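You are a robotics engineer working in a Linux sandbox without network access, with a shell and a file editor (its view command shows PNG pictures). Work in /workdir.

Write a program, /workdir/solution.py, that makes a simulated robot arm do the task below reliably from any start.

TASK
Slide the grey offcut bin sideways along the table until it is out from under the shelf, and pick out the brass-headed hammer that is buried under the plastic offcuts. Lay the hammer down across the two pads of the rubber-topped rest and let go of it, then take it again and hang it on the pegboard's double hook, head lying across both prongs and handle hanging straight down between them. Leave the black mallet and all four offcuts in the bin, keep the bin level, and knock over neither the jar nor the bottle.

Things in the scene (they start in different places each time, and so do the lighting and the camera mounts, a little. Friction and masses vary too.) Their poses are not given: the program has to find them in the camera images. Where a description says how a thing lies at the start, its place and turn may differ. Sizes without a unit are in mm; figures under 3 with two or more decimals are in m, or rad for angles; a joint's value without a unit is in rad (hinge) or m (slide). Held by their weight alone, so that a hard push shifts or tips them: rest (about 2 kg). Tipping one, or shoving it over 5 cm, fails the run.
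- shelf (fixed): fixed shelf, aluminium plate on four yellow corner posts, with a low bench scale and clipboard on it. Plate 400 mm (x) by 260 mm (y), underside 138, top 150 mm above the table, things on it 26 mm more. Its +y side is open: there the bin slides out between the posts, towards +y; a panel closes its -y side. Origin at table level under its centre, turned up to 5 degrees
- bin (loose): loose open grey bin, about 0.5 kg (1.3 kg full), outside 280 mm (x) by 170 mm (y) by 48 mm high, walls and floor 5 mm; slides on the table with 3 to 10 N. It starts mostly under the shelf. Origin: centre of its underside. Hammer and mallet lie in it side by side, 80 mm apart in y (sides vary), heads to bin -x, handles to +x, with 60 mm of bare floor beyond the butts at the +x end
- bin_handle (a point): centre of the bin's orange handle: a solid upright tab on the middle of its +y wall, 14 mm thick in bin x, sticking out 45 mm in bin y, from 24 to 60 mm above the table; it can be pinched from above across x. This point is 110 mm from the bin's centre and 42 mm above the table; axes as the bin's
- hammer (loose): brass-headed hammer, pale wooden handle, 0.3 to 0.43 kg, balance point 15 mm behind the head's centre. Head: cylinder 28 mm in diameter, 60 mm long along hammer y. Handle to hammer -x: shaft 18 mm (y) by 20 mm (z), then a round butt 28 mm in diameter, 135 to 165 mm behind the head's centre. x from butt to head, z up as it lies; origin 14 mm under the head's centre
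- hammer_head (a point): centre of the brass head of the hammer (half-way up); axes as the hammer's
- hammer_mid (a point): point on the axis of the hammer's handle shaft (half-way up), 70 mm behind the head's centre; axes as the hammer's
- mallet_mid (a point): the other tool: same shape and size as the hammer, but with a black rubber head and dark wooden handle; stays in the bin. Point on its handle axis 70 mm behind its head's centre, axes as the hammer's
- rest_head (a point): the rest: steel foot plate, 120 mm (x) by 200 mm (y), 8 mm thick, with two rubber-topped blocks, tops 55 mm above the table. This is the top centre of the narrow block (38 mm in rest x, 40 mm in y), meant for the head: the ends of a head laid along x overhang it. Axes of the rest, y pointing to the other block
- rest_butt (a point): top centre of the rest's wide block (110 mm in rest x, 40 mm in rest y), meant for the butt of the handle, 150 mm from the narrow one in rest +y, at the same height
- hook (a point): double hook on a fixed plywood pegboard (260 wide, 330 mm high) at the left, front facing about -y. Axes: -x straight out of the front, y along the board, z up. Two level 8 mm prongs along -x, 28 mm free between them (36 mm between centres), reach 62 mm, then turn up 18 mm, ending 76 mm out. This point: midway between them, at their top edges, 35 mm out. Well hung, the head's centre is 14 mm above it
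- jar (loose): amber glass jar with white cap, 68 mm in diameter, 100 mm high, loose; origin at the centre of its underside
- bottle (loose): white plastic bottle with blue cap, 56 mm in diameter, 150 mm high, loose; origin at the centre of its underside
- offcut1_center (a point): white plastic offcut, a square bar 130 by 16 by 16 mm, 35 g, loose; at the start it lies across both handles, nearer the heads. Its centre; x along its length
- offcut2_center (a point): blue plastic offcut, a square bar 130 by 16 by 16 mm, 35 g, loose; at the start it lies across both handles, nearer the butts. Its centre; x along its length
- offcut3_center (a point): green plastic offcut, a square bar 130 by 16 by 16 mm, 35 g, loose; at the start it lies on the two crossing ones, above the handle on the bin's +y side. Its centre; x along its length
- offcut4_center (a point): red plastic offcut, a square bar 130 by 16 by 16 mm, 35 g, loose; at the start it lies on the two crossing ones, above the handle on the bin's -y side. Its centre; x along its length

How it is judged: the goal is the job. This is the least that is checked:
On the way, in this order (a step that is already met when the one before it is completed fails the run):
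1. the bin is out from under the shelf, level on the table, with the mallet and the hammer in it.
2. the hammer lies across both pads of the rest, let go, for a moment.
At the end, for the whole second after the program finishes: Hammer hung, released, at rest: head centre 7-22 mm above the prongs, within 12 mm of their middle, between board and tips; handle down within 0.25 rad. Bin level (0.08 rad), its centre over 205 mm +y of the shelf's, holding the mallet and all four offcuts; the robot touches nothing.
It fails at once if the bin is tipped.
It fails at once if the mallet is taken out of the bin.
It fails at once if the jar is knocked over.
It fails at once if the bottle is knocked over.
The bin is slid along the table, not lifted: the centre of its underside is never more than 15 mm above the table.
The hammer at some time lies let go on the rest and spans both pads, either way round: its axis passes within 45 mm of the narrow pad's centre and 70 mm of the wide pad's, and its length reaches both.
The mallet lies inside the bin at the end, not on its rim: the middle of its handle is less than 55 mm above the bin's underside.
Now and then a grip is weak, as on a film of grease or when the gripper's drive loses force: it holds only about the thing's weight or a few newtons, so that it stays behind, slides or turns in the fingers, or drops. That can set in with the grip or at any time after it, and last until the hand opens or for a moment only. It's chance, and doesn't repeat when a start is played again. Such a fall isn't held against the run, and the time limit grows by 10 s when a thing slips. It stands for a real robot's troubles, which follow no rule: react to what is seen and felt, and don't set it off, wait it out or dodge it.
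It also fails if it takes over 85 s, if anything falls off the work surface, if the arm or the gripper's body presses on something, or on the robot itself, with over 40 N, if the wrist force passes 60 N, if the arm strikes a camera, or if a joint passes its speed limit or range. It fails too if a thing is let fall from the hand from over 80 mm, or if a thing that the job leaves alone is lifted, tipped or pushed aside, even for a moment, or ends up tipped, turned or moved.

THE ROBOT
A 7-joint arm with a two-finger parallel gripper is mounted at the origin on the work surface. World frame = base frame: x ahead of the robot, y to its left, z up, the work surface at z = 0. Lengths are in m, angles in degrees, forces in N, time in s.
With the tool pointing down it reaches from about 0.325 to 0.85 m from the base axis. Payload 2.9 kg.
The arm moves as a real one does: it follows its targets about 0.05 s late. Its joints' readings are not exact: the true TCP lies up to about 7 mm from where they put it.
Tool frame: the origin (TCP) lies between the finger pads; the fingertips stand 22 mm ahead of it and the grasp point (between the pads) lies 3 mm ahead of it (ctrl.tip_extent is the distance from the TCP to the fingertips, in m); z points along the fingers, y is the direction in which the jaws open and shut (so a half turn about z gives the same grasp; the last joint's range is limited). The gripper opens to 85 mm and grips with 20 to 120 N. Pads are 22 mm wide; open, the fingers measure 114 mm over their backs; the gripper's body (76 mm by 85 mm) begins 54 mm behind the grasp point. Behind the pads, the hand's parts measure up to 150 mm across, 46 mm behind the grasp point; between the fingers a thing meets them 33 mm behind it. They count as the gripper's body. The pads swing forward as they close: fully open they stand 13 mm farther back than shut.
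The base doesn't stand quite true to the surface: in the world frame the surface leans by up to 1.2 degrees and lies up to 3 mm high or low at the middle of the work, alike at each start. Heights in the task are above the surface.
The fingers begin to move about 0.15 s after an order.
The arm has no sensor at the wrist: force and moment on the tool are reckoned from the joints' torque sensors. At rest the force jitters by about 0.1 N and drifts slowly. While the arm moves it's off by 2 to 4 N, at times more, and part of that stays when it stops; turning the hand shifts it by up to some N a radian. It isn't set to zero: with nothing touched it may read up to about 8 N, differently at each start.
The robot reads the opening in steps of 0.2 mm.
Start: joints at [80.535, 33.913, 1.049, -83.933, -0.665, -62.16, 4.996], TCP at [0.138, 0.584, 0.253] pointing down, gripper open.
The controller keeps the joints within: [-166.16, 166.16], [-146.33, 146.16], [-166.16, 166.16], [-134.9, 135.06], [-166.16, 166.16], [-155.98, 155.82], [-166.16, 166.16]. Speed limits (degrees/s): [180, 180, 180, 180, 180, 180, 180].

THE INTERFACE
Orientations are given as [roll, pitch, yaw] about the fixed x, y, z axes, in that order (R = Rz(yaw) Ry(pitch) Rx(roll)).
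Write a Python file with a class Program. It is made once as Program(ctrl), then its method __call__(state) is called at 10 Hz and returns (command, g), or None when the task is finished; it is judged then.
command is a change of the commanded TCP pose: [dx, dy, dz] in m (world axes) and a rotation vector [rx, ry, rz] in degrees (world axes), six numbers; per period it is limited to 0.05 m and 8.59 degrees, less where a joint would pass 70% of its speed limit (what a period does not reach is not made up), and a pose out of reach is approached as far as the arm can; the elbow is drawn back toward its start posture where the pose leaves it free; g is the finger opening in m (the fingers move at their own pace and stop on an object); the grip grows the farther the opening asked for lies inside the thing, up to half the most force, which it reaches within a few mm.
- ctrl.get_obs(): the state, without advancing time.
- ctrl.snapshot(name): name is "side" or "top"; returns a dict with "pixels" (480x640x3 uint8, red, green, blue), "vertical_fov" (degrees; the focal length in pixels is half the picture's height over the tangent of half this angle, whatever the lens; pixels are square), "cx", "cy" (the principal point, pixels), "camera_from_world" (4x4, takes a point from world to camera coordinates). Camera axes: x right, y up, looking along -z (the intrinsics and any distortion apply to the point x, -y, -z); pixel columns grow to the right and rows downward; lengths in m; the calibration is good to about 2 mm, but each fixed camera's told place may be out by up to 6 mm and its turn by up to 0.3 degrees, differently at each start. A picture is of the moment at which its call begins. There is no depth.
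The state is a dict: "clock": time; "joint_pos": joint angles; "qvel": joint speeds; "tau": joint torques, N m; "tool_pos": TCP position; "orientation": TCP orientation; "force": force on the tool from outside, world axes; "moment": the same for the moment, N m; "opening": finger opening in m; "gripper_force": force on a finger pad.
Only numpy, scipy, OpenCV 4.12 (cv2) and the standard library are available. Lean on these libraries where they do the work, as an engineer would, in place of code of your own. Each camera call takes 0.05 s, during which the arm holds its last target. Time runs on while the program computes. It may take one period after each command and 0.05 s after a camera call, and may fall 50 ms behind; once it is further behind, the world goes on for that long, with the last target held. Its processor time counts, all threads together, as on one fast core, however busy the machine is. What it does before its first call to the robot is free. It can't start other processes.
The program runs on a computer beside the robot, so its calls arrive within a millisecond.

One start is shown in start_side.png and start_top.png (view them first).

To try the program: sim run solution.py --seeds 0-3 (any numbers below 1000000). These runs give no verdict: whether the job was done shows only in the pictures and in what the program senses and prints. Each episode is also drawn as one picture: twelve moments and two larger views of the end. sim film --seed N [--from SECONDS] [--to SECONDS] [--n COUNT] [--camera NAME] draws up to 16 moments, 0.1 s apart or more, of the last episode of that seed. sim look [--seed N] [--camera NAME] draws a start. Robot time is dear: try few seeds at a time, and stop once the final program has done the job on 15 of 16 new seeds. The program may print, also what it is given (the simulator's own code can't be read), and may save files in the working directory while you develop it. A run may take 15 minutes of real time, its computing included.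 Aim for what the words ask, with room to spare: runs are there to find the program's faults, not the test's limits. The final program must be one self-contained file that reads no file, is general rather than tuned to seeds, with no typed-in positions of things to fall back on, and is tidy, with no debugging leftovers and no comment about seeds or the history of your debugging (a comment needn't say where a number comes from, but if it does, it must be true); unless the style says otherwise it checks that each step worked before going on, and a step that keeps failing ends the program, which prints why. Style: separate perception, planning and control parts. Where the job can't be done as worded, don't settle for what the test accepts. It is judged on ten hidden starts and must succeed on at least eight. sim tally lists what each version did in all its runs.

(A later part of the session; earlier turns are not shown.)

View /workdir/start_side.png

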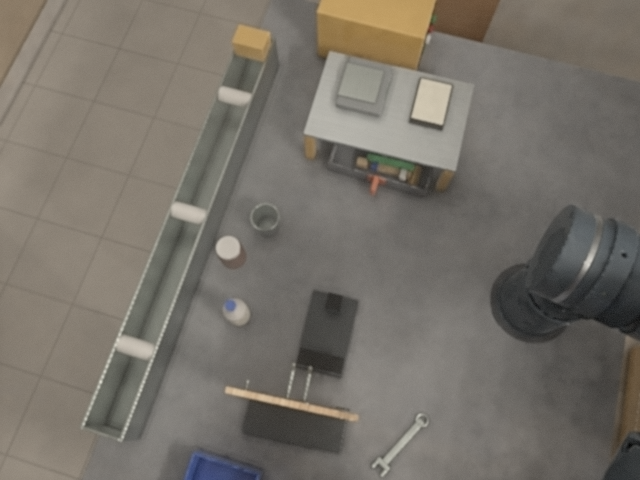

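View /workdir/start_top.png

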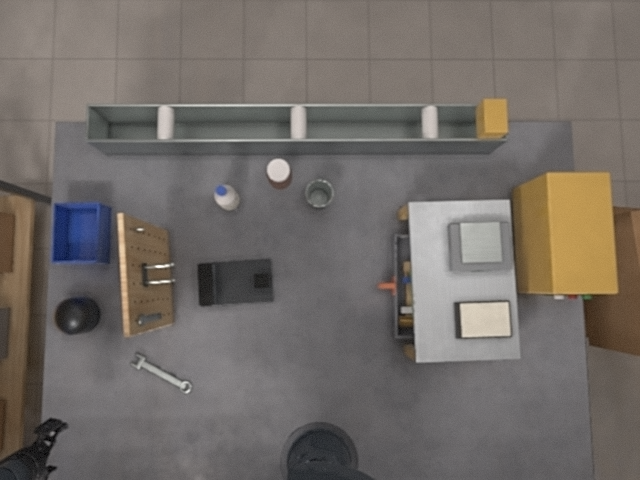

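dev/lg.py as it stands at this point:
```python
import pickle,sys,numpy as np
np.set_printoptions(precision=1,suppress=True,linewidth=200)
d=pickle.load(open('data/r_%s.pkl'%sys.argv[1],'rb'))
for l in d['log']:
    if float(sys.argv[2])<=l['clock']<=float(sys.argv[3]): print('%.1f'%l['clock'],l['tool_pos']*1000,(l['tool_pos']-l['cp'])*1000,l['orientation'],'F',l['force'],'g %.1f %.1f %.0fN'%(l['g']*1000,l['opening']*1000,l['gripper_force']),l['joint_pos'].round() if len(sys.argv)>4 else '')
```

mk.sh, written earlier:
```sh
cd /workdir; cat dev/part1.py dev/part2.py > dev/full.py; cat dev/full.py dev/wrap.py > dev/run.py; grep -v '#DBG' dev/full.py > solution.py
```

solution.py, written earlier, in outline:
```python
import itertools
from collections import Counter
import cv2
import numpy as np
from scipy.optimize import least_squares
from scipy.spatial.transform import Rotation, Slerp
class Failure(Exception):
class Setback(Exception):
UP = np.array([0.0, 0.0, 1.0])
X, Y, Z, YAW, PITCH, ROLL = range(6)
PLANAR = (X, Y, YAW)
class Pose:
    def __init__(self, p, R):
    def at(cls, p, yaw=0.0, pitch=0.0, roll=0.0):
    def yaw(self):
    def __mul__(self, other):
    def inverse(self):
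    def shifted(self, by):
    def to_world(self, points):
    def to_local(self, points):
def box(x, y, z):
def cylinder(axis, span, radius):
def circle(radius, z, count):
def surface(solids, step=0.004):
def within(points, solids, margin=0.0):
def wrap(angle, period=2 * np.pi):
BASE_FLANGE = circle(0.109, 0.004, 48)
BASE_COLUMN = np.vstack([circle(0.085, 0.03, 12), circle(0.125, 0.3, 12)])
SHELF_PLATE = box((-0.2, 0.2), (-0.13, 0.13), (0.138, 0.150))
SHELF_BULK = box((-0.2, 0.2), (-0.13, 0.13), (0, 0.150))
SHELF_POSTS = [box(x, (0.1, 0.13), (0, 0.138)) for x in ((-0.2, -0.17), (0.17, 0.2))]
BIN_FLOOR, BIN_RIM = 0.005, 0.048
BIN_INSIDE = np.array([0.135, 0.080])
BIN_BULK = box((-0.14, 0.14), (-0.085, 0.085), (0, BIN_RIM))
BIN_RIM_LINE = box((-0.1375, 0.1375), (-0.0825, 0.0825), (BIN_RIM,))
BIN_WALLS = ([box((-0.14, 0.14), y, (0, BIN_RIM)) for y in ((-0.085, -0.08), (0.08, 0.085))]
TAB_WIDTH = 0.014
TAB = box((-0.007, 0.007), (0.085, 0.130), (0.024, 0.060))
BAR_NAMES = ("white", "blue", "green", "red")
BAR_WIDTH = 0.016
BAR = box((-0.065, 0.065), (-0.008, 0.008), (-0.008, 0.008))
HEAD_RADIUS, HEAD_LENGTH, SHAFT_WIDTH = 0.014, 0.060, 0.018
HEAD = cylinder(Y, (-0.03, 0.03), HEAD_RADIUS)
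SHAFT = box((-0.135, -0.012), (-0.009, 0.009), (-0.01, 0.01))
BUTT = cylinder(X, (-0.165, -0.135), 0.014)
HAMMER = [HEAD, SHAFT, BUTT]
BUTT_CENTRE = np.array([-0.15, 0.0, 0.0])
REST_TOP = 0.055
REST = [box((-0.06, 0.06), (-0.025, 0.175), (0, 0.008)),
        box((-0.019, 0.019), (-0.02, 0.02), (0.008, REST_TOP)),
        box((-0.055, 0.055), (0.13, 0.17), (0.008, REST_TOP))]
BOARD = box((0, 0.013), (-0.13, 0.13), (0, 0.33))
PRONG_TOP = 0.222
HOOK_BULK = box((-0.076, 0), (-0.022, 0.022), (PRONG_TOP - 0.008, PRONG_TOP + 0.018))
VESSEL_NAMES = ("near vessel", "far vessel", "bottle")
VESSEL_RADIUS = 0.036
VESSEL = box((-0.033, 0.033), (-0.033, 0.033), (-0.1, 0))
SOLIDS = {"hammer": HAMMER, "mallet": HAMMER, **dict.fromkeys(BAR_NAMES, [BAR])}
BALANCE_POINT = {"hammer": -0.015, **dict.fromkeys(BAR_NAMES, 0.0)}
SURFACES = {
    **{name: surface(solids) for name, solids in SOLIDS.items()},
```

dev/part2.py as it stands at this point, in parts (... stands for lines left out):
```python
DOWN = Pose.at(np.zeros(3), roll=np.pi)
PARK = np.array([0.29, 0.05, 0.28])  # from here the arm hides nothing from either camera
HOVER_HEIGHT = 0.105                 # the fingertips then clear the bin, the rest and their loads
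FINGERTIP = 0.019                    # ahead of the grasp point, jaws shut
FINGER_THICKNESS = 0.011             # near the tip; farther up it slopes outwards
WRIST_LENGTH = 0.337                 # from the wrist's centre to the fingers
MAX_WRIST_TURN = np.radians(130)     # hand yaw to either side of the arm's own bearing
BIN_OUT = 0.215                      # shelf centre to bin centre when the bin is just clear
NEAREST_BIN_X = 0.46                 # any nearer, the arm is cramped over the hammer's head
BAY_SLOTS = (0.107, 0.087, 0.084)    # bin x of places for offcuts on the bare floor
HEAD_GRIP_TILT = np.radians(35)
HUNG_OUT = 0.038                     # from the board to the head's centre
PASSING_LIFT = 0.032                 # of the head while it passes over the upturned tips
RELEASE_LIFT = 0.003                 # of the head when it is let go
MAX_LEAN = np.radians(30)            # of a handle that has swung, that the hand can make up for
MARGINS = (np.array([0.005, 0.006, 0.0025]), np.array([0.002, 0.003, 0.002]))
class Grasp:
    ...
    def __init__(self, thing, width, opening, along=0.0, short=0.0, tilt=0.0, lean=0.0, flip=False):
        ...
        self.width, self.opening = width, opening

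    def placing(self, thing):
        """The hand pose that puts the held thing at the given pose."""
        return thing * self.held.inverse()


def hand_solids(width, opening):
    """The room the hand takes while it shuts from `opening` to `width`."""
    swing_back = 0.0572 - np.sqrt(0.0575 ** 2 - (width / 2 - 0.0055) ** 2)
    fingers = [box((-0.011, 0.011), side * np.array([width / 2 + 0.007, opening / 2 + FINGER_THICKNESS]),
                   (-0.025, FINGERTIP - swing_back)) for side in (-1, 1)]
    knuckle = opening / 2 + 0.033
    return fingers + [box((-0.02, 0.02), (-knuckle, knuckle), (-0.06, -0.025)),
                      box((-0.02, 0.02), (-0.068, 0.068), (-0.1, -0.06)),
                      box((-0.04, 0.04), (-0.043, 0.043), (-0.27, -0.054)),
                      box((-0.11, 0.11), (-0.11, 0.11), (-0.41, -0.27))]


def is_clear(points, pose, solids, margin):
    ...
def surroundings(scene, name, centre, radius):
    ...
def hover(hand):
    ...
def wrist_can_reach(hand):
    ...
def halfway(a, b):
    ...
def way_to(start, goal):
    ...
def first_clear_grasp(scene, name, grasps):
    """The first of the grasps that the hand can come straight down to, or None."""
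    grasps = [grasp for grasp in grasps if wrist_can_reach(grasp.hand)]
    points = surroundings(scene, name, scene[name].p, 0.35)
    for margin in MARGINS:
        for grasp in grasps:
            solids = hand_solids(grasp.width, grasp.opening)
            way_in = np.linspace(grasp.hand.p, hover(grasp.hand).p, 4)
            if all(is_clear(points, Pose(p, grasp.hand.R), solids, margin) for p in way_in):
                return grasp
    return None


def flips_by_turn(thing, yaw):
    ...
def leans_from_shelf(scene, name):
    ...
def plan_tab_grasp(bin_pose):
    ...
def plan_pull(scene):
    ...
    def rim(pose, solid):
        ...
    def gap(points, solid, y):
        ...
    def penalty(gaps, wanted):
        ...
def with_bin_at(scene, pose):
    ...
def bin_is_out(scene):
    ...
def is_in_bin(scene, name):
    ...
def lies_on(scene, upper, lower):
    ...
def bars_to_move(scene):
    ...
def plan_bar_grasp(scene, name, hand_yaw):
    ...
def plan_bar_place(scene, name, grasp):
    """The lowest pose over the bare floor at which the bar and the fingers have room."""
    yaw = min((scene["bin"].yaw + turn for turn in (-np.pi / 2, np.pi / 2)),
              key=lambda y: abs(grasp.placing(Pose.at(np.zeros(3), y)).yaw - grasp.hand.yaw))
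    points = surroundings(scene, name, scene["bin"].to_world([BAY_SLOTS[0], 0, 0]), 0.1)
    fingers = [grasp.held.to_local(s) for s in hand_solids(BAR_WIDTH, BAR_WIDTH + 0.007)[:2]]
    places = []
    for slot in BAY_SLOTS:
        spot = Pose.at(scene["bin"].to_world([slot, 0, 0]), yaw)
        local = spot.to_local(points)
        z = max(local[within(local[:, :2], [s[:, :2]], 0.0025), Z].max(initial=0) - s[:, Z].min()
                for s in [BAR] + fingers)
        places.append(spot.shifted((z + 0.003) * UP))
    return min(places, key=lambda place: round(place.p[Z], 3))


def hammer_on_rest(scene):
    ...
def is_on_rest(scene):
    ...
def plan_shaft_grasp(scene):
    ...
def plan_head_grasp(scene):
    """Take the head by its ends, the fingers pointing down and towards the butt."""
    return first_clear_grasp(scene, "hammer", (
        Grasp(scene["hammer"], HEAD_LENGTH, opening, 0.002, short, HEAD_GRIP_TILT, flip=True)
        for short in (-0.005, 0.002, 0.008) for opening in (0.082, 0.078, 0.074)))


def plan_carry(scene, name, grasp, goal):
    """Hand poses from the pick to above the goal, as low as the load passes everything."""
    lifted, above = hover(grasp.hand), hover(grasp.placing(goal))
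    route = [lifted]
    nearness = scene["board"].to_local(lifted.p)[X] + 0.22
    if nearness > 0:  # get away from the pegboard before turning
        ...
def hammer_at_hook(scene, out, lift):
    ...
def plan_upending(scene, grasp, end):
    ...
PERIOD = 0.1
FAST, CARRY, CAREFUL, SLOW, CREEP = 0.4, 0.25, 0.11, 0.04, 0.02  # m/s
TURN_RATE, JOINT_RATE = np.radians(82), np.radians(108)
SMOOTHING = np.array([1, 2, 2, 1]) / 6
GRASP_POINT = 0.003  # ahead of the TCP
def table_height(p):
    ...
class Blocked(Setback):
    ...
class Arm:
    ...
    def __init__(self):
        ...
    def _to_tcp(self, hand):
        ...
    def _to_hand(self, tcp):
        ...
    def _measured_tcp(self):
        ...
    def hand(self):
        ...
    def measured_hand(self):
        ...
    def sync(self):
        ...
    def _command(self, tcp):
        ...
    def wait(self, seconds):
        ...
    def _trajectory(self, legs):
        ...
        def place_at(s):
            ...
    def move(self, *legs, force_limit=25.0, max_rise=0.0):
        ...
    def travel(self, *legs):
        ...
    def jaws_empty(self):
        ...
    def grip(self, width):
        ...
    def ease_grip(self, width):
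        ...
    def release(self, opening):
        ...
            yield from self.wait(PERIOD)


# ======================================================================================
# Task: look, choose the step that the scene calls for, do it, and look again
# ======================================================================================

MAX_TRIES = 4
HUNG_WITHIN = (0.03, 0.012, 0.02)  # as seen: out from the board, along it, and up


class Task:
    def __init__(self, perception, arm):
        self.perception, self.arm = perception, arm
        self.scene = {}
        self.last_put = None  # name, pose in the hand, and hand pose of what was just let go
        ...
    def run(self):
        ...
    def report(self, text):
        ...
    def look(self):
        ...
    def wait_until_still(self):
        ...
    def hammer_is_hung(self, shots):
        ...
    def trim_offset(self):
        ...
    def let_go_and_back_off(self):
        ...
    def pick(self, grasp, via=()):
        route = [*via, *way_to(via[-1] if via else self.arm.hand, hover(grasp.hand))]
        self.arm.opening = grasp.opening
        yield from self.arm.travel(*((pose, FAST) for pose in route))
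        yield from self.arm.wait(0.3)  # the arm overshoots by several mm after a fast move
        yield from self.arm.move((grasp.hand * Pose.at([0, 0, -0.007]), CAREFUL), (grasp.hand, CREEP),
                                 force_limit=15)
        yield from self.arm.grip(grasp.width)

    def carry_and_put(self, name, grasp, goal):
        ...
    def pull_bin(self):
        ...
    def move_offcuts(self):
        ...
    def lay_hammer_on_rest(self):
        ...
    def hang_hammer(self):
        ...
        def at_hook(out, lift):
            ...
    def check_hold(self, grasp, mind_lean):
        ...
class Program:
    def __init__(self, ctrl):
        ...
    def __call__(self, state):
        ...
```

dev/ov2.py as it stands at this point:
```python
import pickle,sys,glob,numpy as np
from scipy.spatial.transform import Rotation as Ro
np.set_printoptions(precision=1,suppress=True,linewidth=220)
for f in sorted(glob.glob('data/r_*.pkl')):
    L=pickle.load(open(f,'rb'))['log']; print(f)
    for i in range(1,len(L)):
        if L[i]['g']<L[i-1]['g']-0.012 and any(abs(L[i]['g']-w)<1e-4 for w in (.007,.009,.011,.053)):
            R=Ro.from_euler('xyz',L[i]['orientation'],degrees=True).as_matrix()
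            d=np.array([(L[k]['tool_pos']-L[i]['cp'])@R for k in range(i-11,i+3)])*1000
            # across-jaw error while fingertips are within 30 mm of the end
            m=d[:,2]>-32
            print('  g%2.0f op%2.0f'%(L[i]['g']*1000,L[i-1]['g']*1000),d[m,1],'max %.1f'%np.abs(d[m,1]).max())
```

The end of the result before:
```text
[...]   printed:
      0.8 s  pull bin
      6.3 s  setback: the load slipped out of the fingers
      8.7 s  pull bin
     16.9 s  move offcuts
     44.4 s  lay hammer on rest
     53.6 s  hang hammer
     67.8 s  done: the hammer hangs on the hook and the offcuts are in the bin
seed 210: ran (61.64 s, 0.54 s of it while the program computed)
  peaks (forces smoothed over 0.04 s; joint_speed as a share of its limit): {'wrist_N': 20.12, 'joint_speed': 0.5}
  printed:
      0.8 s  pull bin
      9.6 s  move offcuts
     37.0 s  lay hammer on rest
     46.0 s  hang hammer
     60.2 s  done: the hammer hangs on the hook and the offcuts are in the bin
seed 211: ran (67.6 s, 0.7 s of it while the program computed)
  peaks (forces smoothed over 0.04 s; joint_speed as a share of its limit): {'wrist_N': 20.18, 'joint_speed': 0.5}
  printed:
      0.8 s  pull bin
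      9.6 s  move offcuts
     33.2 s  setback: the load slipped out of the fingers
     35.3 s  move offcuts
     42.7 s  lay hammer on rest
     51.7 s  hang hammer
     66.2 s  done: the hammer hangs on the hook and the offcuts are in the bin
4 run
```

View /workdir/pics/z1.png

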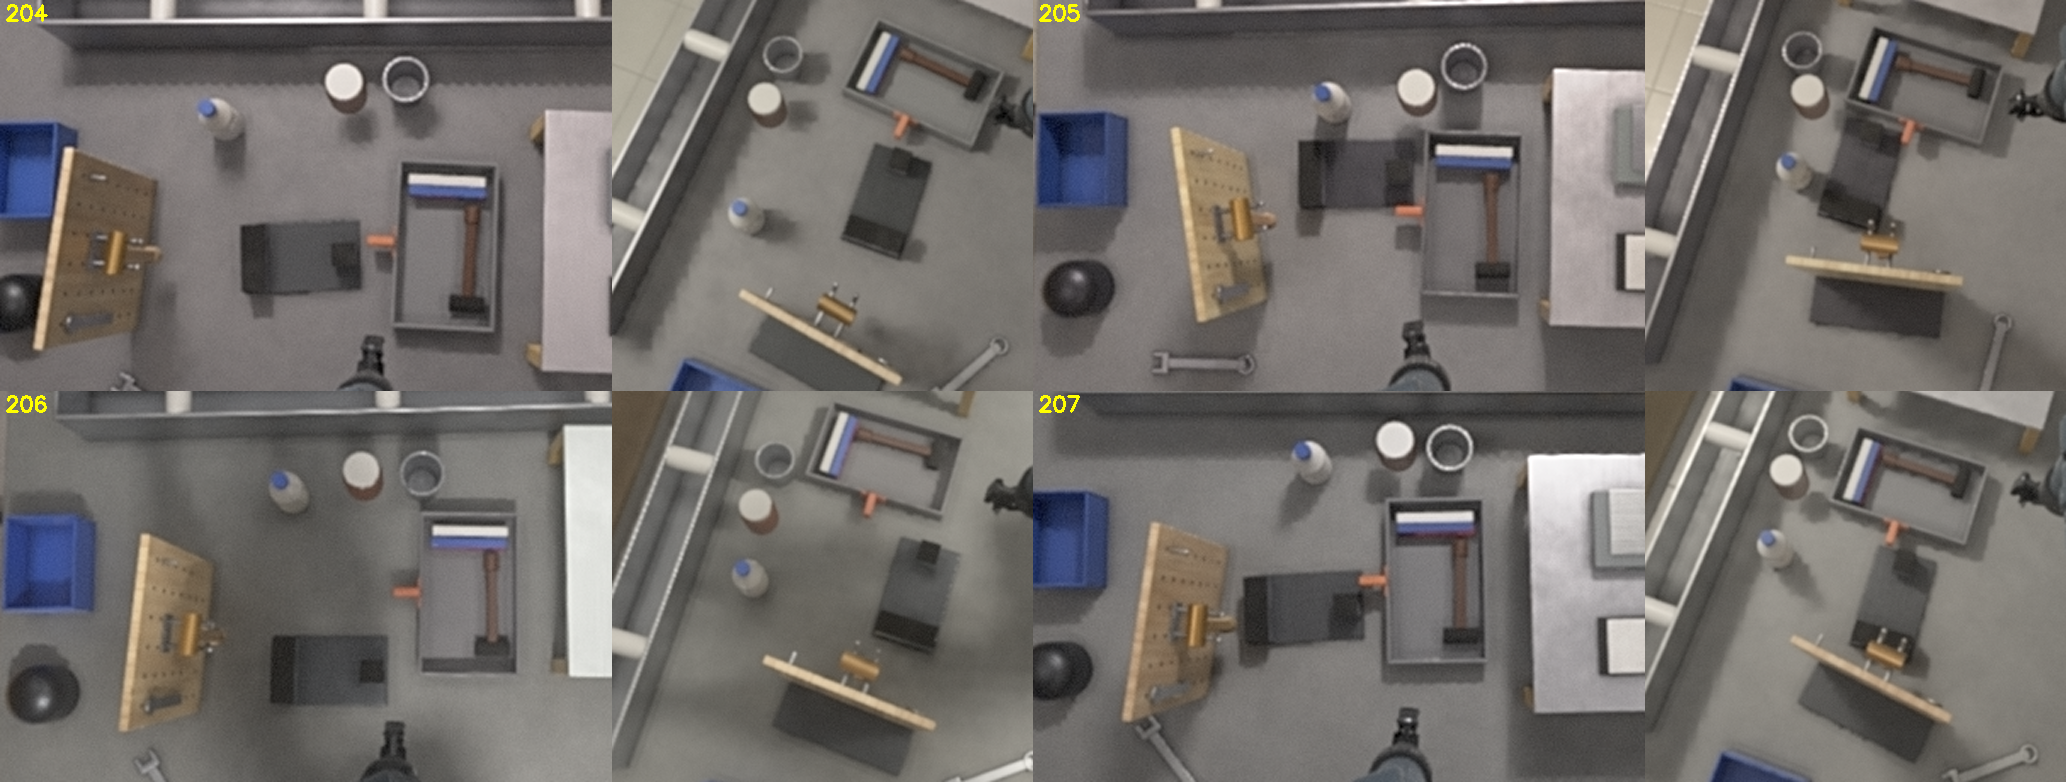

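```bash
cd /workdir; a=$(sim film --seed 208 --from 46.9 --to 49.9 --n 16 --camera top | cut -d' ' -f2); b=$(sim film --seed 208 --from 46.9 --to 49.9 --n 16 --camera side| cut -d' ' -f2); echo $a $b; cp $a pics/a.png; cp $b pics/b.png
```

View /workdir/pics/film_61_208.png

```text
/workdir/pics/part_5_208.png /workdir/pics/part_6_208.png
```

```text
The path /workdir/pics/film_61_208.png does not exist. Please provide a valid path.
```

```bash
cd /workdir; cp pics/film_*_208.png pics/z2.png; python3 - <<'E'
import cv2,numpy as np
im=cv2.imread('pics/a.png')
t=[cv2.resize(im[r*225+85:r*225+160,c*300+90:c*300+190],None,fx=4,fy=4,interpolation=cv2.INTER_CUBIC) for r in range(4) for c in range(4)]
cv2.imwrite('pics/z1.png',np.vstack([np.hstack(t[i*4:i*4+4]) for i in range(4)]))
E
```

View /workdir/pics/z2.png

View /workdir/pics/z1.png

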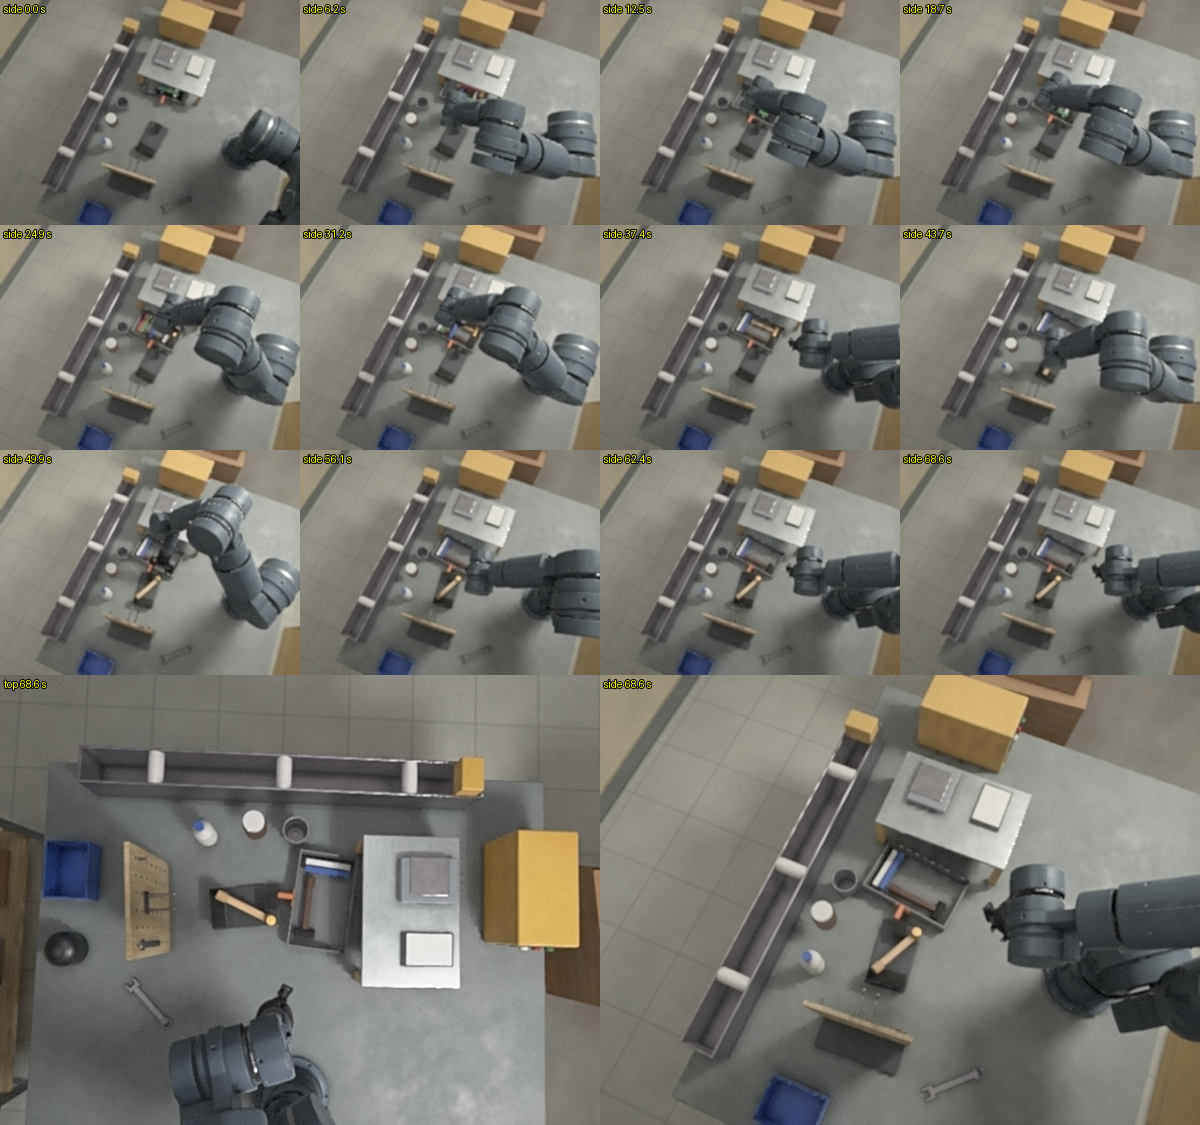

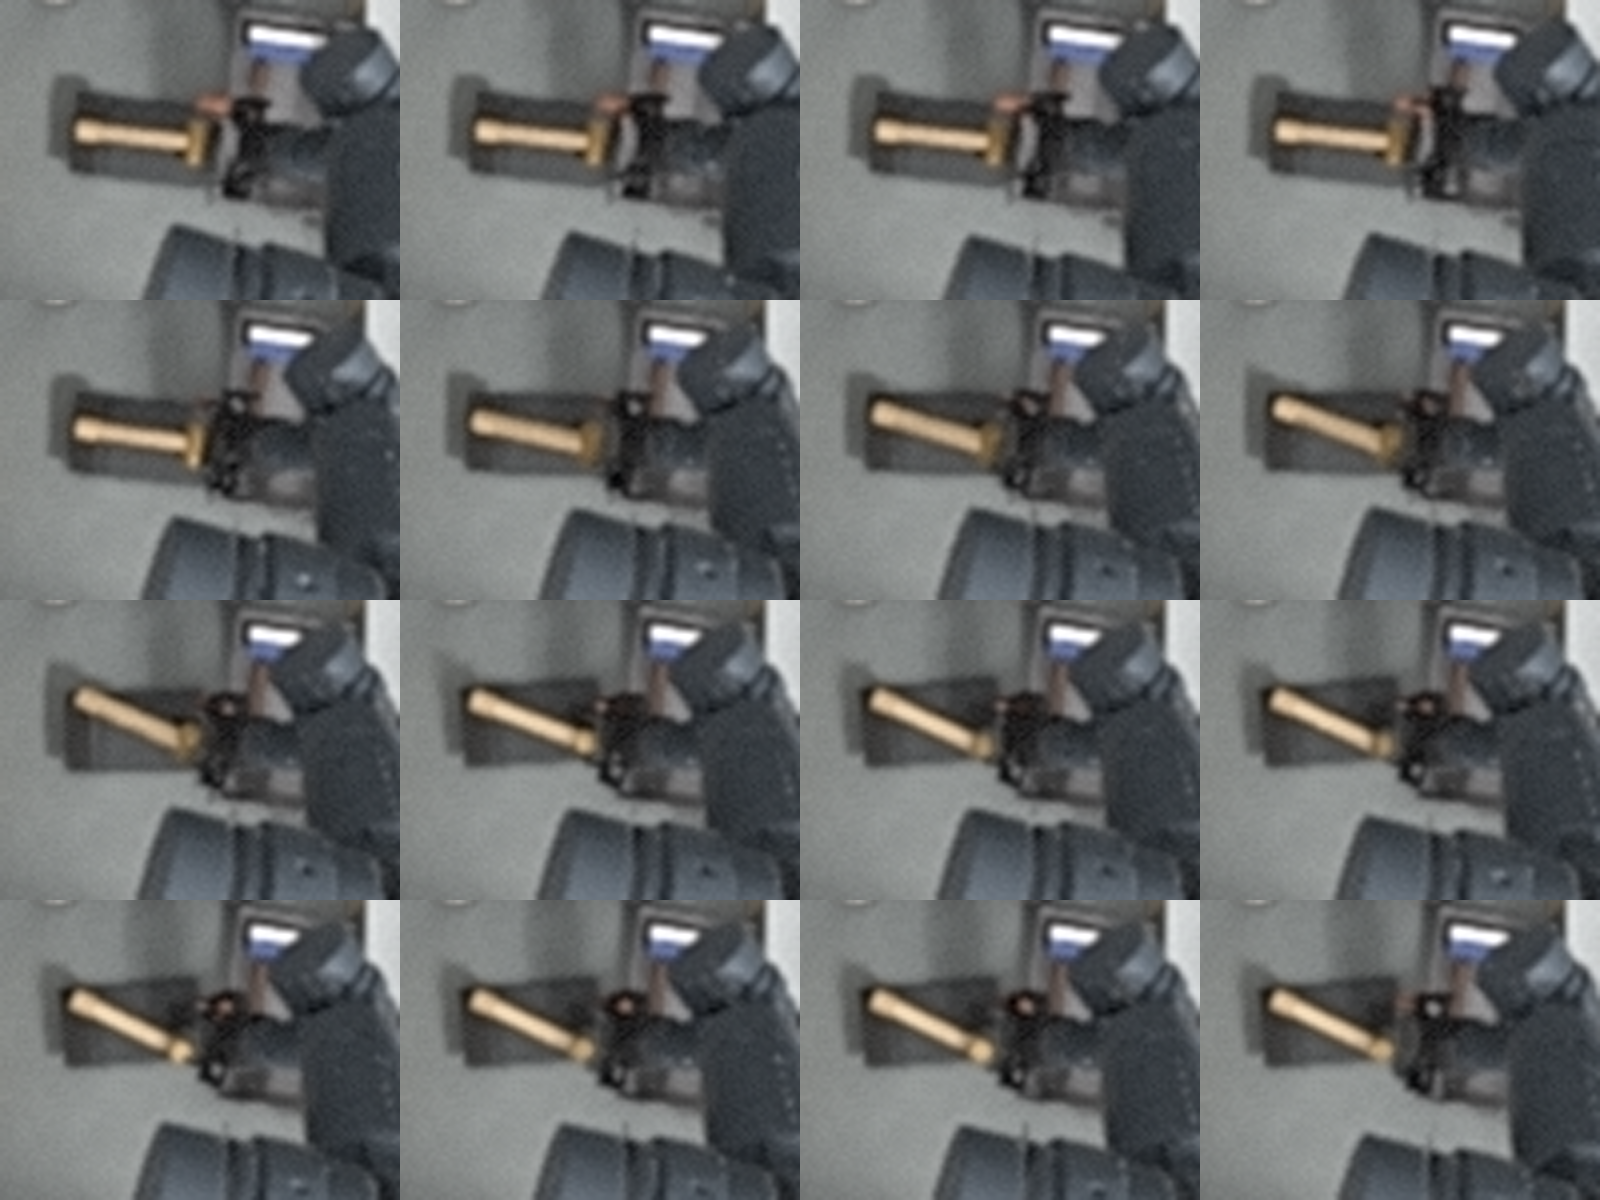

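```bash
cd /workdir; sim run dev/run.py --seeds 208 | grep -v -e BAR  -e 'white [0-9]' | cut -c1-280 | tee o.txt; python3 dev/lg.py $(grep ' ID ' o.txt | awk '{print $2}') 42.5 49.5 q
```

```text
seed 208: ran (56.49 s, 0.94 s of it while the program computed)
  peaks (forces smoothed over 0.04 s; joint_speed as a share of its limit): {'wrist_N': 23.71, 'joint_speed': 0.57}
  printed:
    ID 2170229
    BASE [-4.9 -0.3 -0. ] [np.float64(0.85), np.float64(0.64)]
      0.8 s  pull bin
       SEEN {'hammer': [-97.0, -41.0, 19.0, -176], 'white': [-64.0, -6.0, 33.0, 88], 'blue': [23.0, 3.0, 37.0, 93], 'green': [-14.0, 42.0, 48.0, 4], 'red': [-18.0, -34.0, 59.0, 4]} shelf [ 25. 228.   0.] rest [ -40. -169.   19.]
    TRIM bin [3.5 1.5 1.8] [-1.3 -4.   0. ]
      9.4 s  move offcuts
     16.1 s  touched down early
       SEEN {'hammer': [-96.0, -41.0, 19.0, -178], 'white': [107.0, -0.0, 29.0, 90], 'blue': [87.0, -0.0, 29.0, 90], 'green': [87.0, -0.0, 13.0, 90], 'red': [107.0, -0.0, 13.0, 90]} shelf [ 26. 228.   0.] rest [ -37. -168.   19.]
     37.4 s  lay hammer on rest
    SHAFT [-36.  -0.  14.] [-0.01 -0.17 -0.98] 0.036
       SEEN {'hammer': [-59.0, 122.0, 69.0, -89], 'white': [107.0, 0.0, 29.0, 90], 'blue': [87.0, -0.0, 29.0, 90], 'green': [87.0, -0.0, 13.0, 90], 'red': [107.0, 0.0, 13.0, 90]} shelf [ 26. 228.   0.] rest [ 2. -6. 69.]
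    TRIM hammer [1.  6.1 4.2] [ 2.  -4.3  0. ]
     46.0 s  hang hammer
    HEADGRASP 0.074 [ 2.  0. -4.]
     48.3 s  setback: the hand met resistance
       SEEN {'hammer': [-59.0, 124.0, 69.0, -94], 'white': [107.0, 0.0, 29.0, 90], 'blue': [87.0, -0.0, 29.0, 90], 'green': [87.0, -0.0, 13.0, 90], 'red': [107.0, 0.0, 13.0, 90]} shelf [ 26. 228.   0.] rest [ 2. -4. 69.]
     50.4 s  hang hammer
    HEADGRASP 0.074 [ 2.  0. -4.]
     52.7 s  setback: the hand met resistance
       SEEN {'hammer': [-56.0, 126.0, 69.0, -97], 'white': [107.0, 0.0, 29.0, 90], 'blue': [87.0, -0.0, 29.0, 90], 'green': [87.0, -0.0, 13.0, 90], 'red': [107.0, 0.0, 13.0, 90]} shelf [ 26. 228.   0.] rest [ 5. -2. 69.]
     54.8 s  hang hammer
    stopped: no room for the fingers beside the hammer's head
seed 208 drawn, picture: /workdir/pics/film_68_208.png
1 run
42.5 [486.6   5.9 117. ] [ -5.1 -25.2   1.2] [175.1   0.4  44.7] F [-4.7 -0.4 -3.4] g 11.0 17.3 56N [  12.   35.   -3. -114.   -5.  -29.  -32.]
42.6 [492.   23.1 119. ] [ -4.6 -24.7   1.1] [175.7   0.2  52.7] F [-0.7 -0.4 -3.3] g 11.0 17.3 56N [  11.   34.   -0. -114.   -6.  -30.  -37.]
42.8 [489.9  38.1 118.5] [-11.5 -26.2  -1.3] [177.1   0.9  60.5] F [-3.9 -1.3 -4.3] g 11.0 17.3 56N [  10.   34.    2. -114.   -7.  -32.  -43.]
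42.9 [494.7  54.5 120.1] [-10.9 -24.    0.1] [178.1   0.9  68.4] F [-2.  -0.5 -3.2] g 11.0 17.3 56N [   9.   33.    5. -113.   -8.  -33.  -48.]
43.0 [500.3  70.5 121.7] [ -8.  -17.    5.5] [178.9   0.7  75.8] F [-2.  -0.2 -3.4] g 11.0 17.3 56N [   9.   33.    8. -112.   -9.  -35.  -53.]
43.0 [505.3  82.8 122.9] [-4.  -8.2 13. ] [179.2   0.4  81.3] F [-1.8 -0.3 -3.1] g 11.0 17.3 56N [   8.   33.    9. -111.  -10.  -36.  -57.]
43.1 [509.5  88.8 121.7] [ 0.1 -2.6 16.9] [179.2   0.2  84.2] F [ 0.2  3.  -2.6] g 11.0 17.3 56N [   8.   34.   10. -111.  -10.  -36.  -60.]
43.2 [507.6  87.3 113.7] [-1.8 -4.1 10.6] [179.9   0.4  85. ] F [-1.1 -1.  -3.7] g 11.0 17.3 56N [   8.   35.   10. -110.  -10.  -36.  -61.]
43.4 [507.9  89.5 105.8] [-1.5 -1.8  3.3] [-179.8    0.3   85.5] F [-0.8  0.5 -3.9] g 17.0 17.3 56N [   9.   36.    9. -110.  -10.  -35.  -61.]
43.5 [508.3  89.4 103.2] [-1.1 -2.   2.3] [-179.8    0.2   85.2] F [-2.5 -0.2 -4.1] g 17.0 17.3 56N [   9.   36.    9. -110.   -9.  -35.  -62.]
43.5 [509.8  90.1 103.1] [ 0.4 -1.3  5. ] [180.    0.1  85.1] F [-2.3 -0.6 -3.4] g 17.0 17.3 56N [   9.   36.    8. -109.   -9.  -35.  -62.]
43.6 [510.7  90.9 101.4] [ 1.3 -0.5  6.6] [179.8   0.   85.1] F [-1.7 -0.8 -2. ] g 17.0 17.3 56N [  10.   37.    8. -109.   -8.  -35.  -62.]
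43.8 [510.5  91.1  97.7] [ 1.1 -0.3  6.2] [179.9   0.   85.1] F [-0.8 -0.3 -2.1] g 17.0 17.3 56N [  10.   37.    7. -109.   -8.  -34.  -63.]
43.9 [510.2  91.2  93.5] [ 0.8 -0.2  5.4] [180.    0.   85.1] F [-1.6 -1.3 -3. ] g 17.0 17.3 56N [  11.   38.    7. -109.   -7.  -34.  -63.]
44.0 [510.2  91.3  89.9] [ 0.8 -0.1  4.6] [180.   -0.   85.1] F [-1.5 -0.3 -2.6] g 17.0 17.3 56N [  11.   38.    6. -109.   -7.  -33.  -64.]
44.0 [510.3  91.3  86.7] [ 0.9 -0.   3.1] [180.   -0.   85.1] F [-2.1 -0.2 -4.3] g 17.0 17.3 56N [  11.   39.    6. -109.   -7.  -33.  -64.]
44.1 [510.2  91.4  84.4] [ 0.8 -0.   1.3] [180.   -0.   85.1] F [-1.4 -1.  -2.7] g 17.0 17.3 56N [  12.   39.    5. -109.   -6.  -33.  -64.]
44.2 [510.2  91.4  83.4] [ 0.8 -0.   0.3] [180.   -0.   85.1] F [-0.8 -1.  -2.9] g 34.0 17.3 56N [  12.   39.    5. -108.   -6.  -33.  -65.]
44.4 [510.6  91.4  83.5] [1.2 0.  0.4] [179.9  -0.   85.1] F [-0.6 -0.9 -2.8] g 34.0 17.3 56N [  12.   39.    5. -108.   -5.  -33.  -65.]
44.5 [511.2  91.5  84. ] [1.8 0.1 0.9] [179.8  -0.1  85.1] F [-1.6 -0.7  1.8] g 34.0 23.3 0N [  12.   39.    4. -108.   -5.  -33.  -65.]
44.5 [511.8  91.6  84.4] [ 2.4  0.2 -2. ] [179.7  -0.1  85.1] F [-1.4 -0.1  1.4] g 34.0 34.0 0N [  12.   39.    4. -108.   -5.  -33.  -66.]
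44.6 [512.   91.9  84.6] [  2.6   0.5 -11.8] [179.7  -0.1  85.1] F [-1.8 -0.3  1. ] g 34.0 34.0 0N [  13.   39.    4. -108.   -4.  -33.  -66.]
44.8 [511.1  92.   86.3] [  1.7   0.6 -23.5] [179.9  -0.1  85.1] F [ 0.2 -0.5 -1.2] g 34.0 34.0 0N [  13.   39.    4. -107.   -4.  -33.  -66.]
44.9 [507.8  90.9  96.6] [ -1.6  -0.5 -23.2] [-179.5    0.1   85.1] F [-2.4  0.1 -0.8] g 34.0 34.0 0N [  13.   38.    3. -107.   -3.  -35.  -67.]
45.0 [510.8  91.3 113.9] [ 1.4 -0.1 -9.2] [179.9  -0.   85.1] F [-0.8 -1.2  1.3] g 34.0 34.0 0N [  13.   37.    3. -107.   -3.  -37.  -67.]
45.0 [513.1  91.8 125.5] [ 8.9  1.5 -1.3] [179.5  -0.2  85.1] F [-0.3 -1.7  1.2] g 34.0 34.0 0N [  13.   36.    3. -106.   -3.  -38.  -67.]
45.1 [511.3  91.7 127.1] [ 22.6   4.7 -10.6] [179.6  -0.2  85.1] F [-1.9 -1.1 -0.9] g 34.0 34.0 0N [  14.   35.    3. -106.   -2.  -38.  -68.]
45.2 [504.1  90.6 131.1] [ 41.3   9.  -24.8] [179.6  -0.2  85.1] F [ 1.3  0.3 -0.6] g 34.0 34.0 0N [  14.   35.    2. -107.   -2.  -38.  -68.]
45.4 [481.7  85.6 143.7] [ 49.9  10.5 -34.1] [179.9  -0.1  85.1] F [ 0.2  0.3 -0.5] g 34.0 34.0 0N [  15.   32.    1. -110.   -1.  -38.  -69.]
45.5 [453.   79.3 165.8] [ 52.3  10.7 -33.9] [179.8  -0.1  85. ] F [ 1.1 -0.3 -0.5] g 34.0 34.0 0N [  16.   28.   -0. -113.    0.  -39.  -69.]
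45.5 [421.9  72.6 190.7] [ 52.2  10.6 -30.9] [179.6  -0.1  85. ] F [-0.8  0.1  1.5] g 34.0 34.0 0N [  17.   23.   -2. -117.    1.  -40.  -70.]
45.6 [391.   66.2 213.8] [ 52.4  10.7 -29.7] [179.4  -0.2  85. ] F [-1.  -0.   1.5] g 34.0 34.0 0N [  19.   18.   -3. -120.    1.  -42.  -70.]
45.8 [359.6  59.7 235.9] [ 46.9   9.7 -25.9] [179.4  -0.2  85.2] F [-1.5 -0.7  0.1] g 34.0 34.0 0N [  21.   13.   -5. -122.    2.  -44.  -70.]
45.9 [329.6  54.7 256.9] [ 32.4   7.9 -15.8] [179.4  -0.6  84.9] F [-2.1 -0.2  1.3] g 34.0 34.0 0N [  23.    8.   -6. -124.    2.  -47.  -69.]
46.0 [307.8  51.2 273.3] [15.8  5.6 -3. ] [179.1  -1.   84.8] F [-1.9 -1.1  2.1] g 34.0 34.0 0N [  25.    4.   -8. -125.    1.  -50.  -68.]
46.0 [297.7  49.1 281.8] [2.1 3.9 8.4] [178.9  -1.1  84.9] F [-2.3 -0.5  0.8] g 74.0 34.0 0N [  26.    2.   -8. -126.    1.  -51.  -68.]
46.4 [293.6  45.9 276.6] [-12.9   1.9  12.1] [179.9  -0.1  85.6] F [0.2 1.  1.6] g 74.0 34.0 0N [  26.    2.   -8. -126.    1.  -51.  -68.]
46.5 [292.5  44.1 269.4] [-32.7   2.3  20.3] [-179.2   -1.    86.1] F [-3.4  0.   1.4] g 74.0 40.0 0N [  25.    4.   -9. -126.    2.  -51.  -71.]
46.6 [306.7  44.2 257.8] [-42.3   5.2  28.2] [-179.3   -3.6   86.2] F [-2.3  0.6  2.7] g 74.0 54.7 0N [  22.    7.  -10. -125.    6.  -49.  -78.]
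46.7 [328.2  42.3 240. ] [-46.7   6.3  31.7] [-179.2   -7.2   86. ] F [-2.6  1.6  1.7] g 74.0 69.1 0N [  17.   11.  -10. -123.   13.  -47.  -88.]
46.8 [352.3  37.8 218.1] [-50.5   5.   32.7] [-178.9  -11.1   85.4] F [-3.2  0.3  1.2] g 74.0 73.9 0N [  10.   16.   -9. -120.   19.  -45.  -98.]
46.9 [379.2  35.5 195.1] [-52.7   6.2  33.6] [-178.8  -15.6   85.2] F [-2.4  1.4  1. ] g 74.0 73.9 0N [   2.   21.   -6. -118.   25.  -45. -107.]
47.0 [410.6  31.1 171. ] [-50.8   5.2  33.6] [-179.2  -20.2   85. ] F [-1.   0.3  0.8] g 74.0 73.9 0N [  -5.   26.   -2. -115.   31.  -45. -115.]
47.1 [441.   26.8 146.2] [-45.    3.8  29. ] [-179.3  -24.9   84.8] F [-1.9  0.6  0.6] g 74.0 73.9 0N [ -12.   32.    1. -111.   34.  -46. -121.]
47.2 [467.6  23.1 121.4] [-33.2   1.8  16.3] [-178.9  -29.4   84.4] F [-0.8 -0.1 -0.9] g 74.0 73.9 0N [ -17.   37.    5. -107.   37.  -48. -126.]
47.3 [486.7  20.2 101.4] [-19.   -0.5   0.3] [-178.5  -32.8   83.9] F [-0.2 -0.6 -2. ] g 74.0 73.9 0N [ -20.   41.    7. -104.   38.  -49. -128.]
47.4 [495.8  19.6  91.6] [-9.9 -1.2 -9.5] [-178.3  -34.6   83.8] F [-0.9  0.2 -2.4] g 74.0 73.9 0N [ -22.   43.    8. -102.   38.  -49. -129.]
47.5 [500.2  21.   93.5] [-5.4  0.2 -7.5] [-178.8  -35.    84.2] F [0.2 1.1 0.2] g 74.0 73.9 0N [ -22.   43.    9. -102.   38.  -50. -129.]
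47.6 [501.6  22.5  96.4] [-4.1  1.8 -4.7] [-179.2  -35.    84.6] F [-1.   1.4 -0.4] g 74.0 73.9 0N [ -22.   43.    9. -102.   38.  -50. -129.]
47.7 [504.1  22.7 100. ] [-1.6  1.   0.4] [-179.7  -35.    85. ] F [-0.4  2.9  0.4] g 74.0 73.9 0N [ -22.   43.    9. -102.   38.  -50. -129.]
47.8 [505.4  22.5 101.5] [-0.6 -2.1  5.9] [-180.   -35.1   85.1] F [-0.6  1.3  0.7] g 74.0 73.9 0N [ -23.   42.    9. -102.   38.  -50. -129.]
47.9 [505.6  24.2 101.3] [-0.8 -5.1 12.5] [-180.   -35.3   85.2] F [-2.   1.5  0.6] g 74.0 73.9 0N [ -23.   43.   10. -102.   38.  -50. -129.]
48.0 [511.8  24.8  99.5] [  4.8 -10.3  18.9] [179.1 -35.   85.3] F [-2.4  0.3  0.2] g 74.0 73.9 0N [ -23.   43.   10. -102.   38.  -49. -129.]
48.1 [514.3  27.   91.2] [  6.9 -13.2  18. ] [179.  -34.9  85. ] F [-0.7  0.6  1.8] g 74.0 73.9 0N [ -23.   43.   10. -102.   39.  -47. -129.]
48.2 [510.8  33.9  79.7] [  4.8   9.3 -15.9] [179.6 -35.   84.7] F [ -4.7 -13.1  18.7] g 74.0 74.1 13N [ -22.   44.   11. -103.   39.  -46. -129.]
48.3 [507.3  38.1  76.6] [  1.3  13.5 -19. ] [-179.6  -35.4   84.3] F [ 1.3  3.  -5.8] g 85.0 73.9 0N [ -22.   45.   11. -103.   39.  -46. -129.]
48.4 [505.4  30.1  91.8] [-0.6  5.5 -3.8] [-179.7  -35.4   84.6] F [-1.1 -1.1  2.6] g 85.0 73.9 0N [ -23.   43.   11. -103.   38.  -48. -129.]
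48.5 [505.2  30.4  93.5] [-0.8  5.8 -2.1] [-179.8  -35.3   84.8] F [-1.7  2.  -0.8] g 85.0 79.7 0N [ -23.   43.   11. -103.   38.  -48. -129.]
48.6 [505.3  28.   93.3] [-0.6  4.4 -3.6] [-179.8  -35.2   84.7] F [-1.2  2.  -0.1] g 85.0 85.0 0N [ -23.   43.   11. -103.   38.  -48. -128.]
48.7 [505.8  26.3  93.8] [ 0.2  5.5 -7.2] [-179.8  -35.1   84.7] F [-0.4  1.3  0.3] g 85.0 85.0 0N [ -23.   43.   11. -103.   38.  -48. -128.]
48.8 [505.6  24.2  97.2] [  0.4   8.2 -10.6] [-179.8  -35.2   84.7] F [-1.1  1.8 -1.9] g 85.0 85.0 0N [ -23.   43.   11. -102.   38.  -49. -128.]
48.9 [506.1  20.5 103.7] [  1.4  10.2 -12.2] [-179.9  -35.2   84.8] F [-1.1  1.8 -0.7] g 85.0 85.0 0N [ -24.   42.   11. -102.   37.  -50. -128.]
49.0 [506.1  14.  112.5] [  1.8   8.4 -10.3] [179.9 -35.1  84.9] F [-0.9  1.9 -0.1] g 85.0 85.0 0N [ -24.   41.   11. -102.   37.  -51. -128.]
49.1 [506.2   7.2 121.2] [ 2.1  4.5 -5.7] [179.8 -35.   84.9] F [0.4 0.9 1.6] g 85.0 85.0 0N [ -25.   40.   10. -102.   36.  -52. -127.]
49.2 [506.1   3.  127.2] [ 2.2  1.2 -1. ] [179.7 -35.   84.9] F [-0.1  1.9  0.7] g 85.0 85.0 0N [ -25.   40.   10. -101.   36.  -52. -127.]
49.3 [505.7   1.3 129.5] [ 7.  -1.5 -2.4] [179.8 -35.   84.9] F [-0.4  1.4 -0.5] g 85.0 85.0 0N [ -25.   40.   10. -101.   36.  -53. -127.]
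49.4 [504.9   0.  130.1] [ 21.8  -6.  -12.6] [179.9 -34.8  84.6] F [-0.6  2.4 -1.7] g 85.0 85.0 0N [ -25.   39.   10. -101.   36.  -53. -127.]
```

```bash
cd /workdir; grep -n "hand_solids" dev/part2.py; python3 - <<'E'
p='dev/part2.py'; s=open(p).read()
for a,b in [("""        route = [*via, *way_to(via[-1] if via else self.arm.hand, hover(grasp.hand))]
""","""        start = hover(grasp.hand) * Pose.at([0, 0, -RUN_IN])
        route = [*via, *way_to(via[-1] if via else self.arm.hand, start)]
"""),
("""        yield from self.arm.wait(0.3)  # the arm overshoots by several mm after a fast move
""",""),
("""MAX_TRIES = 4
""","""MAX_TRIES = 4
RUN_IN = 0.035  # added to a descent: the hand strays by several mm while its joints reverse
"""),
('''    swing_back = 0.0572 - np.sqrt(0.0575 ** 2 - (width / 2 - 0.0055) ** 2)
    fingers = [box((-0.011, 0.011), side * np.array([width / 2 + 0.007, opening / 2 + FINGER_THICKNESS]),
                   (-0.025, FINGERTIP - swing_back)) for side in (-1, 1)]
    knuckle = opening / 2 + 0.033
    return fingers + [box((-0.02, 0.02), (-knuckle, knuckle), (-0.06, -0.025)),
                      box((-0.02, 0.02), (-0.068, 0.068), (-0.1, -0.06)),
                      box((-0.04, 0.04), (-0.043, 0.043), (-0.27, -0.054)),
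                      box((-0.11, 0.11), (-0.11, 0.11), (-0.41, -0.27))]
''','''    knuckle = opening / 2 + 0.033
    return finger_solids(width, opening) + [box((-0.02, 0.02), (-knuckle, knuckle), (-0.06, -0.025)),
                                            box((-0.02, 0.02), (-0.068, 0.068), (-0.1, -0.06)),
                                            box((-0.04, 0.04), (-0.043, 0.043), (-0.27, -0.054)),
                                            box((-0.11, 0.11), (-0.11, 0.11), (-0.41, -0.27))]
'''),
('''def hand_solids(width, opening):
''','''def finger_solids(width, opening):
    """The room the fingers take while they shut; the wider they stand, the shorter they are."""
    solids = []
    for wider, narrower in itertools.pairwise(np.linspace(opening, width, 4)):
        swing_back = 0.0572 - np.sqrt(0.0575 ** 2 - (narrower / 2 - 0.0055) ** 2)
        across = np.array([width / 2 + 0.007, wider / 2 + FINGER_THICKNESS])
        solids += [box((-0.011, 0.011), side * across, (-0.025, FINGERTIP - swing_back))
                   for side in (-1, 1)]
    return solids


def hand_solids(width, opening):
'''),
("for s in hand_solids(BAR_WIDTH, BAR_WIDTH + 0.007)[:2]]","for s in finger_solids(BAR_WIDTH, BAR_WIDTH + 0.007)]"),
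('''    """Take the head by its ends, the fingers pointing down and towards the butt."""
    return first_clear_grasp(scene, "hammer", (
        Grasp(scene["hammer"], HEAD_LENGTH, opening, 0.002, short, HEAD_GRIP_TILT, flip=True)
        for short in (-0.005, 0.002, 0.008) for opening in (0.082, 0.078, 0.074)))
''','''    """Take the head by its ends, the fingers pointing down and towards the butt.

    A finger that lands on an overhanging end tips the head over, so a wide opening comes first.
    """
    for opening in (0.084, 0.079, 0.075):
        grasp = first_clear_grasp(scene, "hammer", (
            Grasp(scene["hammer"], HEAD_LENGTH, opening, 0.002, short, HEAD_GRIP_TILT, flip=True)
            for short in (-0.005, 0.002, 0.006, 0.009)))
        if grasp:
            return grasp
    return None
''')]:
    assert a in s,a; s=s.replace(a,b)
open(p,'w').write(s)
E
sh dev/mk.sh; cat > dev/hg2.py <<'E'
import pickle,sys,glob,time
sys.path.insert(0,'.')
from solution import *
for f in sorted(glob.glob('data/r_*.pkl')):
    d=pickle.load(open(f,'rb')); out=[]
    for s in d['snaps']:
        sc={k:Pose(*v) for k,v in s['scene'].items()}
        if 'hammer' in sc and is_on_rest(sc):
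            t=time.time(); g=plan_head_grasp(sc); out.append((g and (g.opening,round(g.held.p[2]*1000)),round(time.time()-t,2),(sc['bin'].to_local(sc['hammer'].p)*1000).round().tolist()))
    print(f,[o for i,o in enumerate(out) if i==0 or o[2]!=out[i-1][2]])
E
python3 dev/hg2.py
```

```text
45:def hand_solids(width, opening):
99:            solids = hand_solids(grasp.width, grasp.opening)
231:    fingers = [grasp.held.to_local(s) for s in hand_solids(BAR_WIDTH, BAR_WIDTH + 0.007)[:2]]
data/r_0094664.pkl [((0.084, -4), 0.04, [70.0, 163.0, 69.0])]
data/r_0134097.pkl [((0.084, -4), 0.03, [39.0, 183.0, 69.0])]
data/r_0134889.pkl [((0.084, -4), 0.04, [-65.0, 141.0, 69.0])]
data/r_0240735.pkl [((0.084, -4), 0.04, [-34.0, 159.0, 69.0])]
data/r_0355776.pkl [((0.084, -4), 0.04, [-45.0, 168.0, 69.0])]
data/r_0407036.pkl [((0.084, -4), 0.04, [50.0, 218.0, 69.0])]
data/r_0684270.pkl [((0.084, -4), 0.04, [-55.0, 166.0, 69.0])]
data/r_0864700.pkl [((0.084, -4), 0.04, [72.0, 146.0, 69.0])]
data/r_1152938.pkl [((0.084, -4), 0.03, [127.0, 242.0, 69.0])]
data/r_1263671.pkl [((0.084, -4), 0.04, [-69.0, 204.0, 69.0])]
data/r_1503716.pkl [((0.084, -4), 0.05, [-66.0, 118.0, 69.0])]
data/r_1604216.pkl [((0.084, -4), 0.03, [-75.0, 244.0, 69.0]), ((0.084, -4), 0.03, [-74.0, 247.0, 69.0])]
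data/r_1645083.pkl [((0.084, -4), 0.03, [59.0, 168.0, 69.0]), ((0.084, -4), 0.03, [52.0, 167.0, 69.0])]
data/r_1722797.pkl [((0.084, -4), 0.03, [-25.0, 257.0, 69.0]), ((0.084, -4), 0.03, [-30.0, 260.0, 69.0])]
data/r_1965355.pkl [((0.084, -4), 0.05, [63.0, 118.0, 69.0])]
data/r_2170229.pkl [((0.084, 10), 0.07, [-59.0, 122.0, 69.0]), ((0.084, 10), 0.07, [-59.0, 124.0, 69.0])]
data/r_2201712.pkl [((0.084, -4), 0.03, [-48.0, 212.0, 69.0])]
data/r_3582838.pkl [((0.084, -4), 0.03, [-58.0, 146.0, 69.0])]
```

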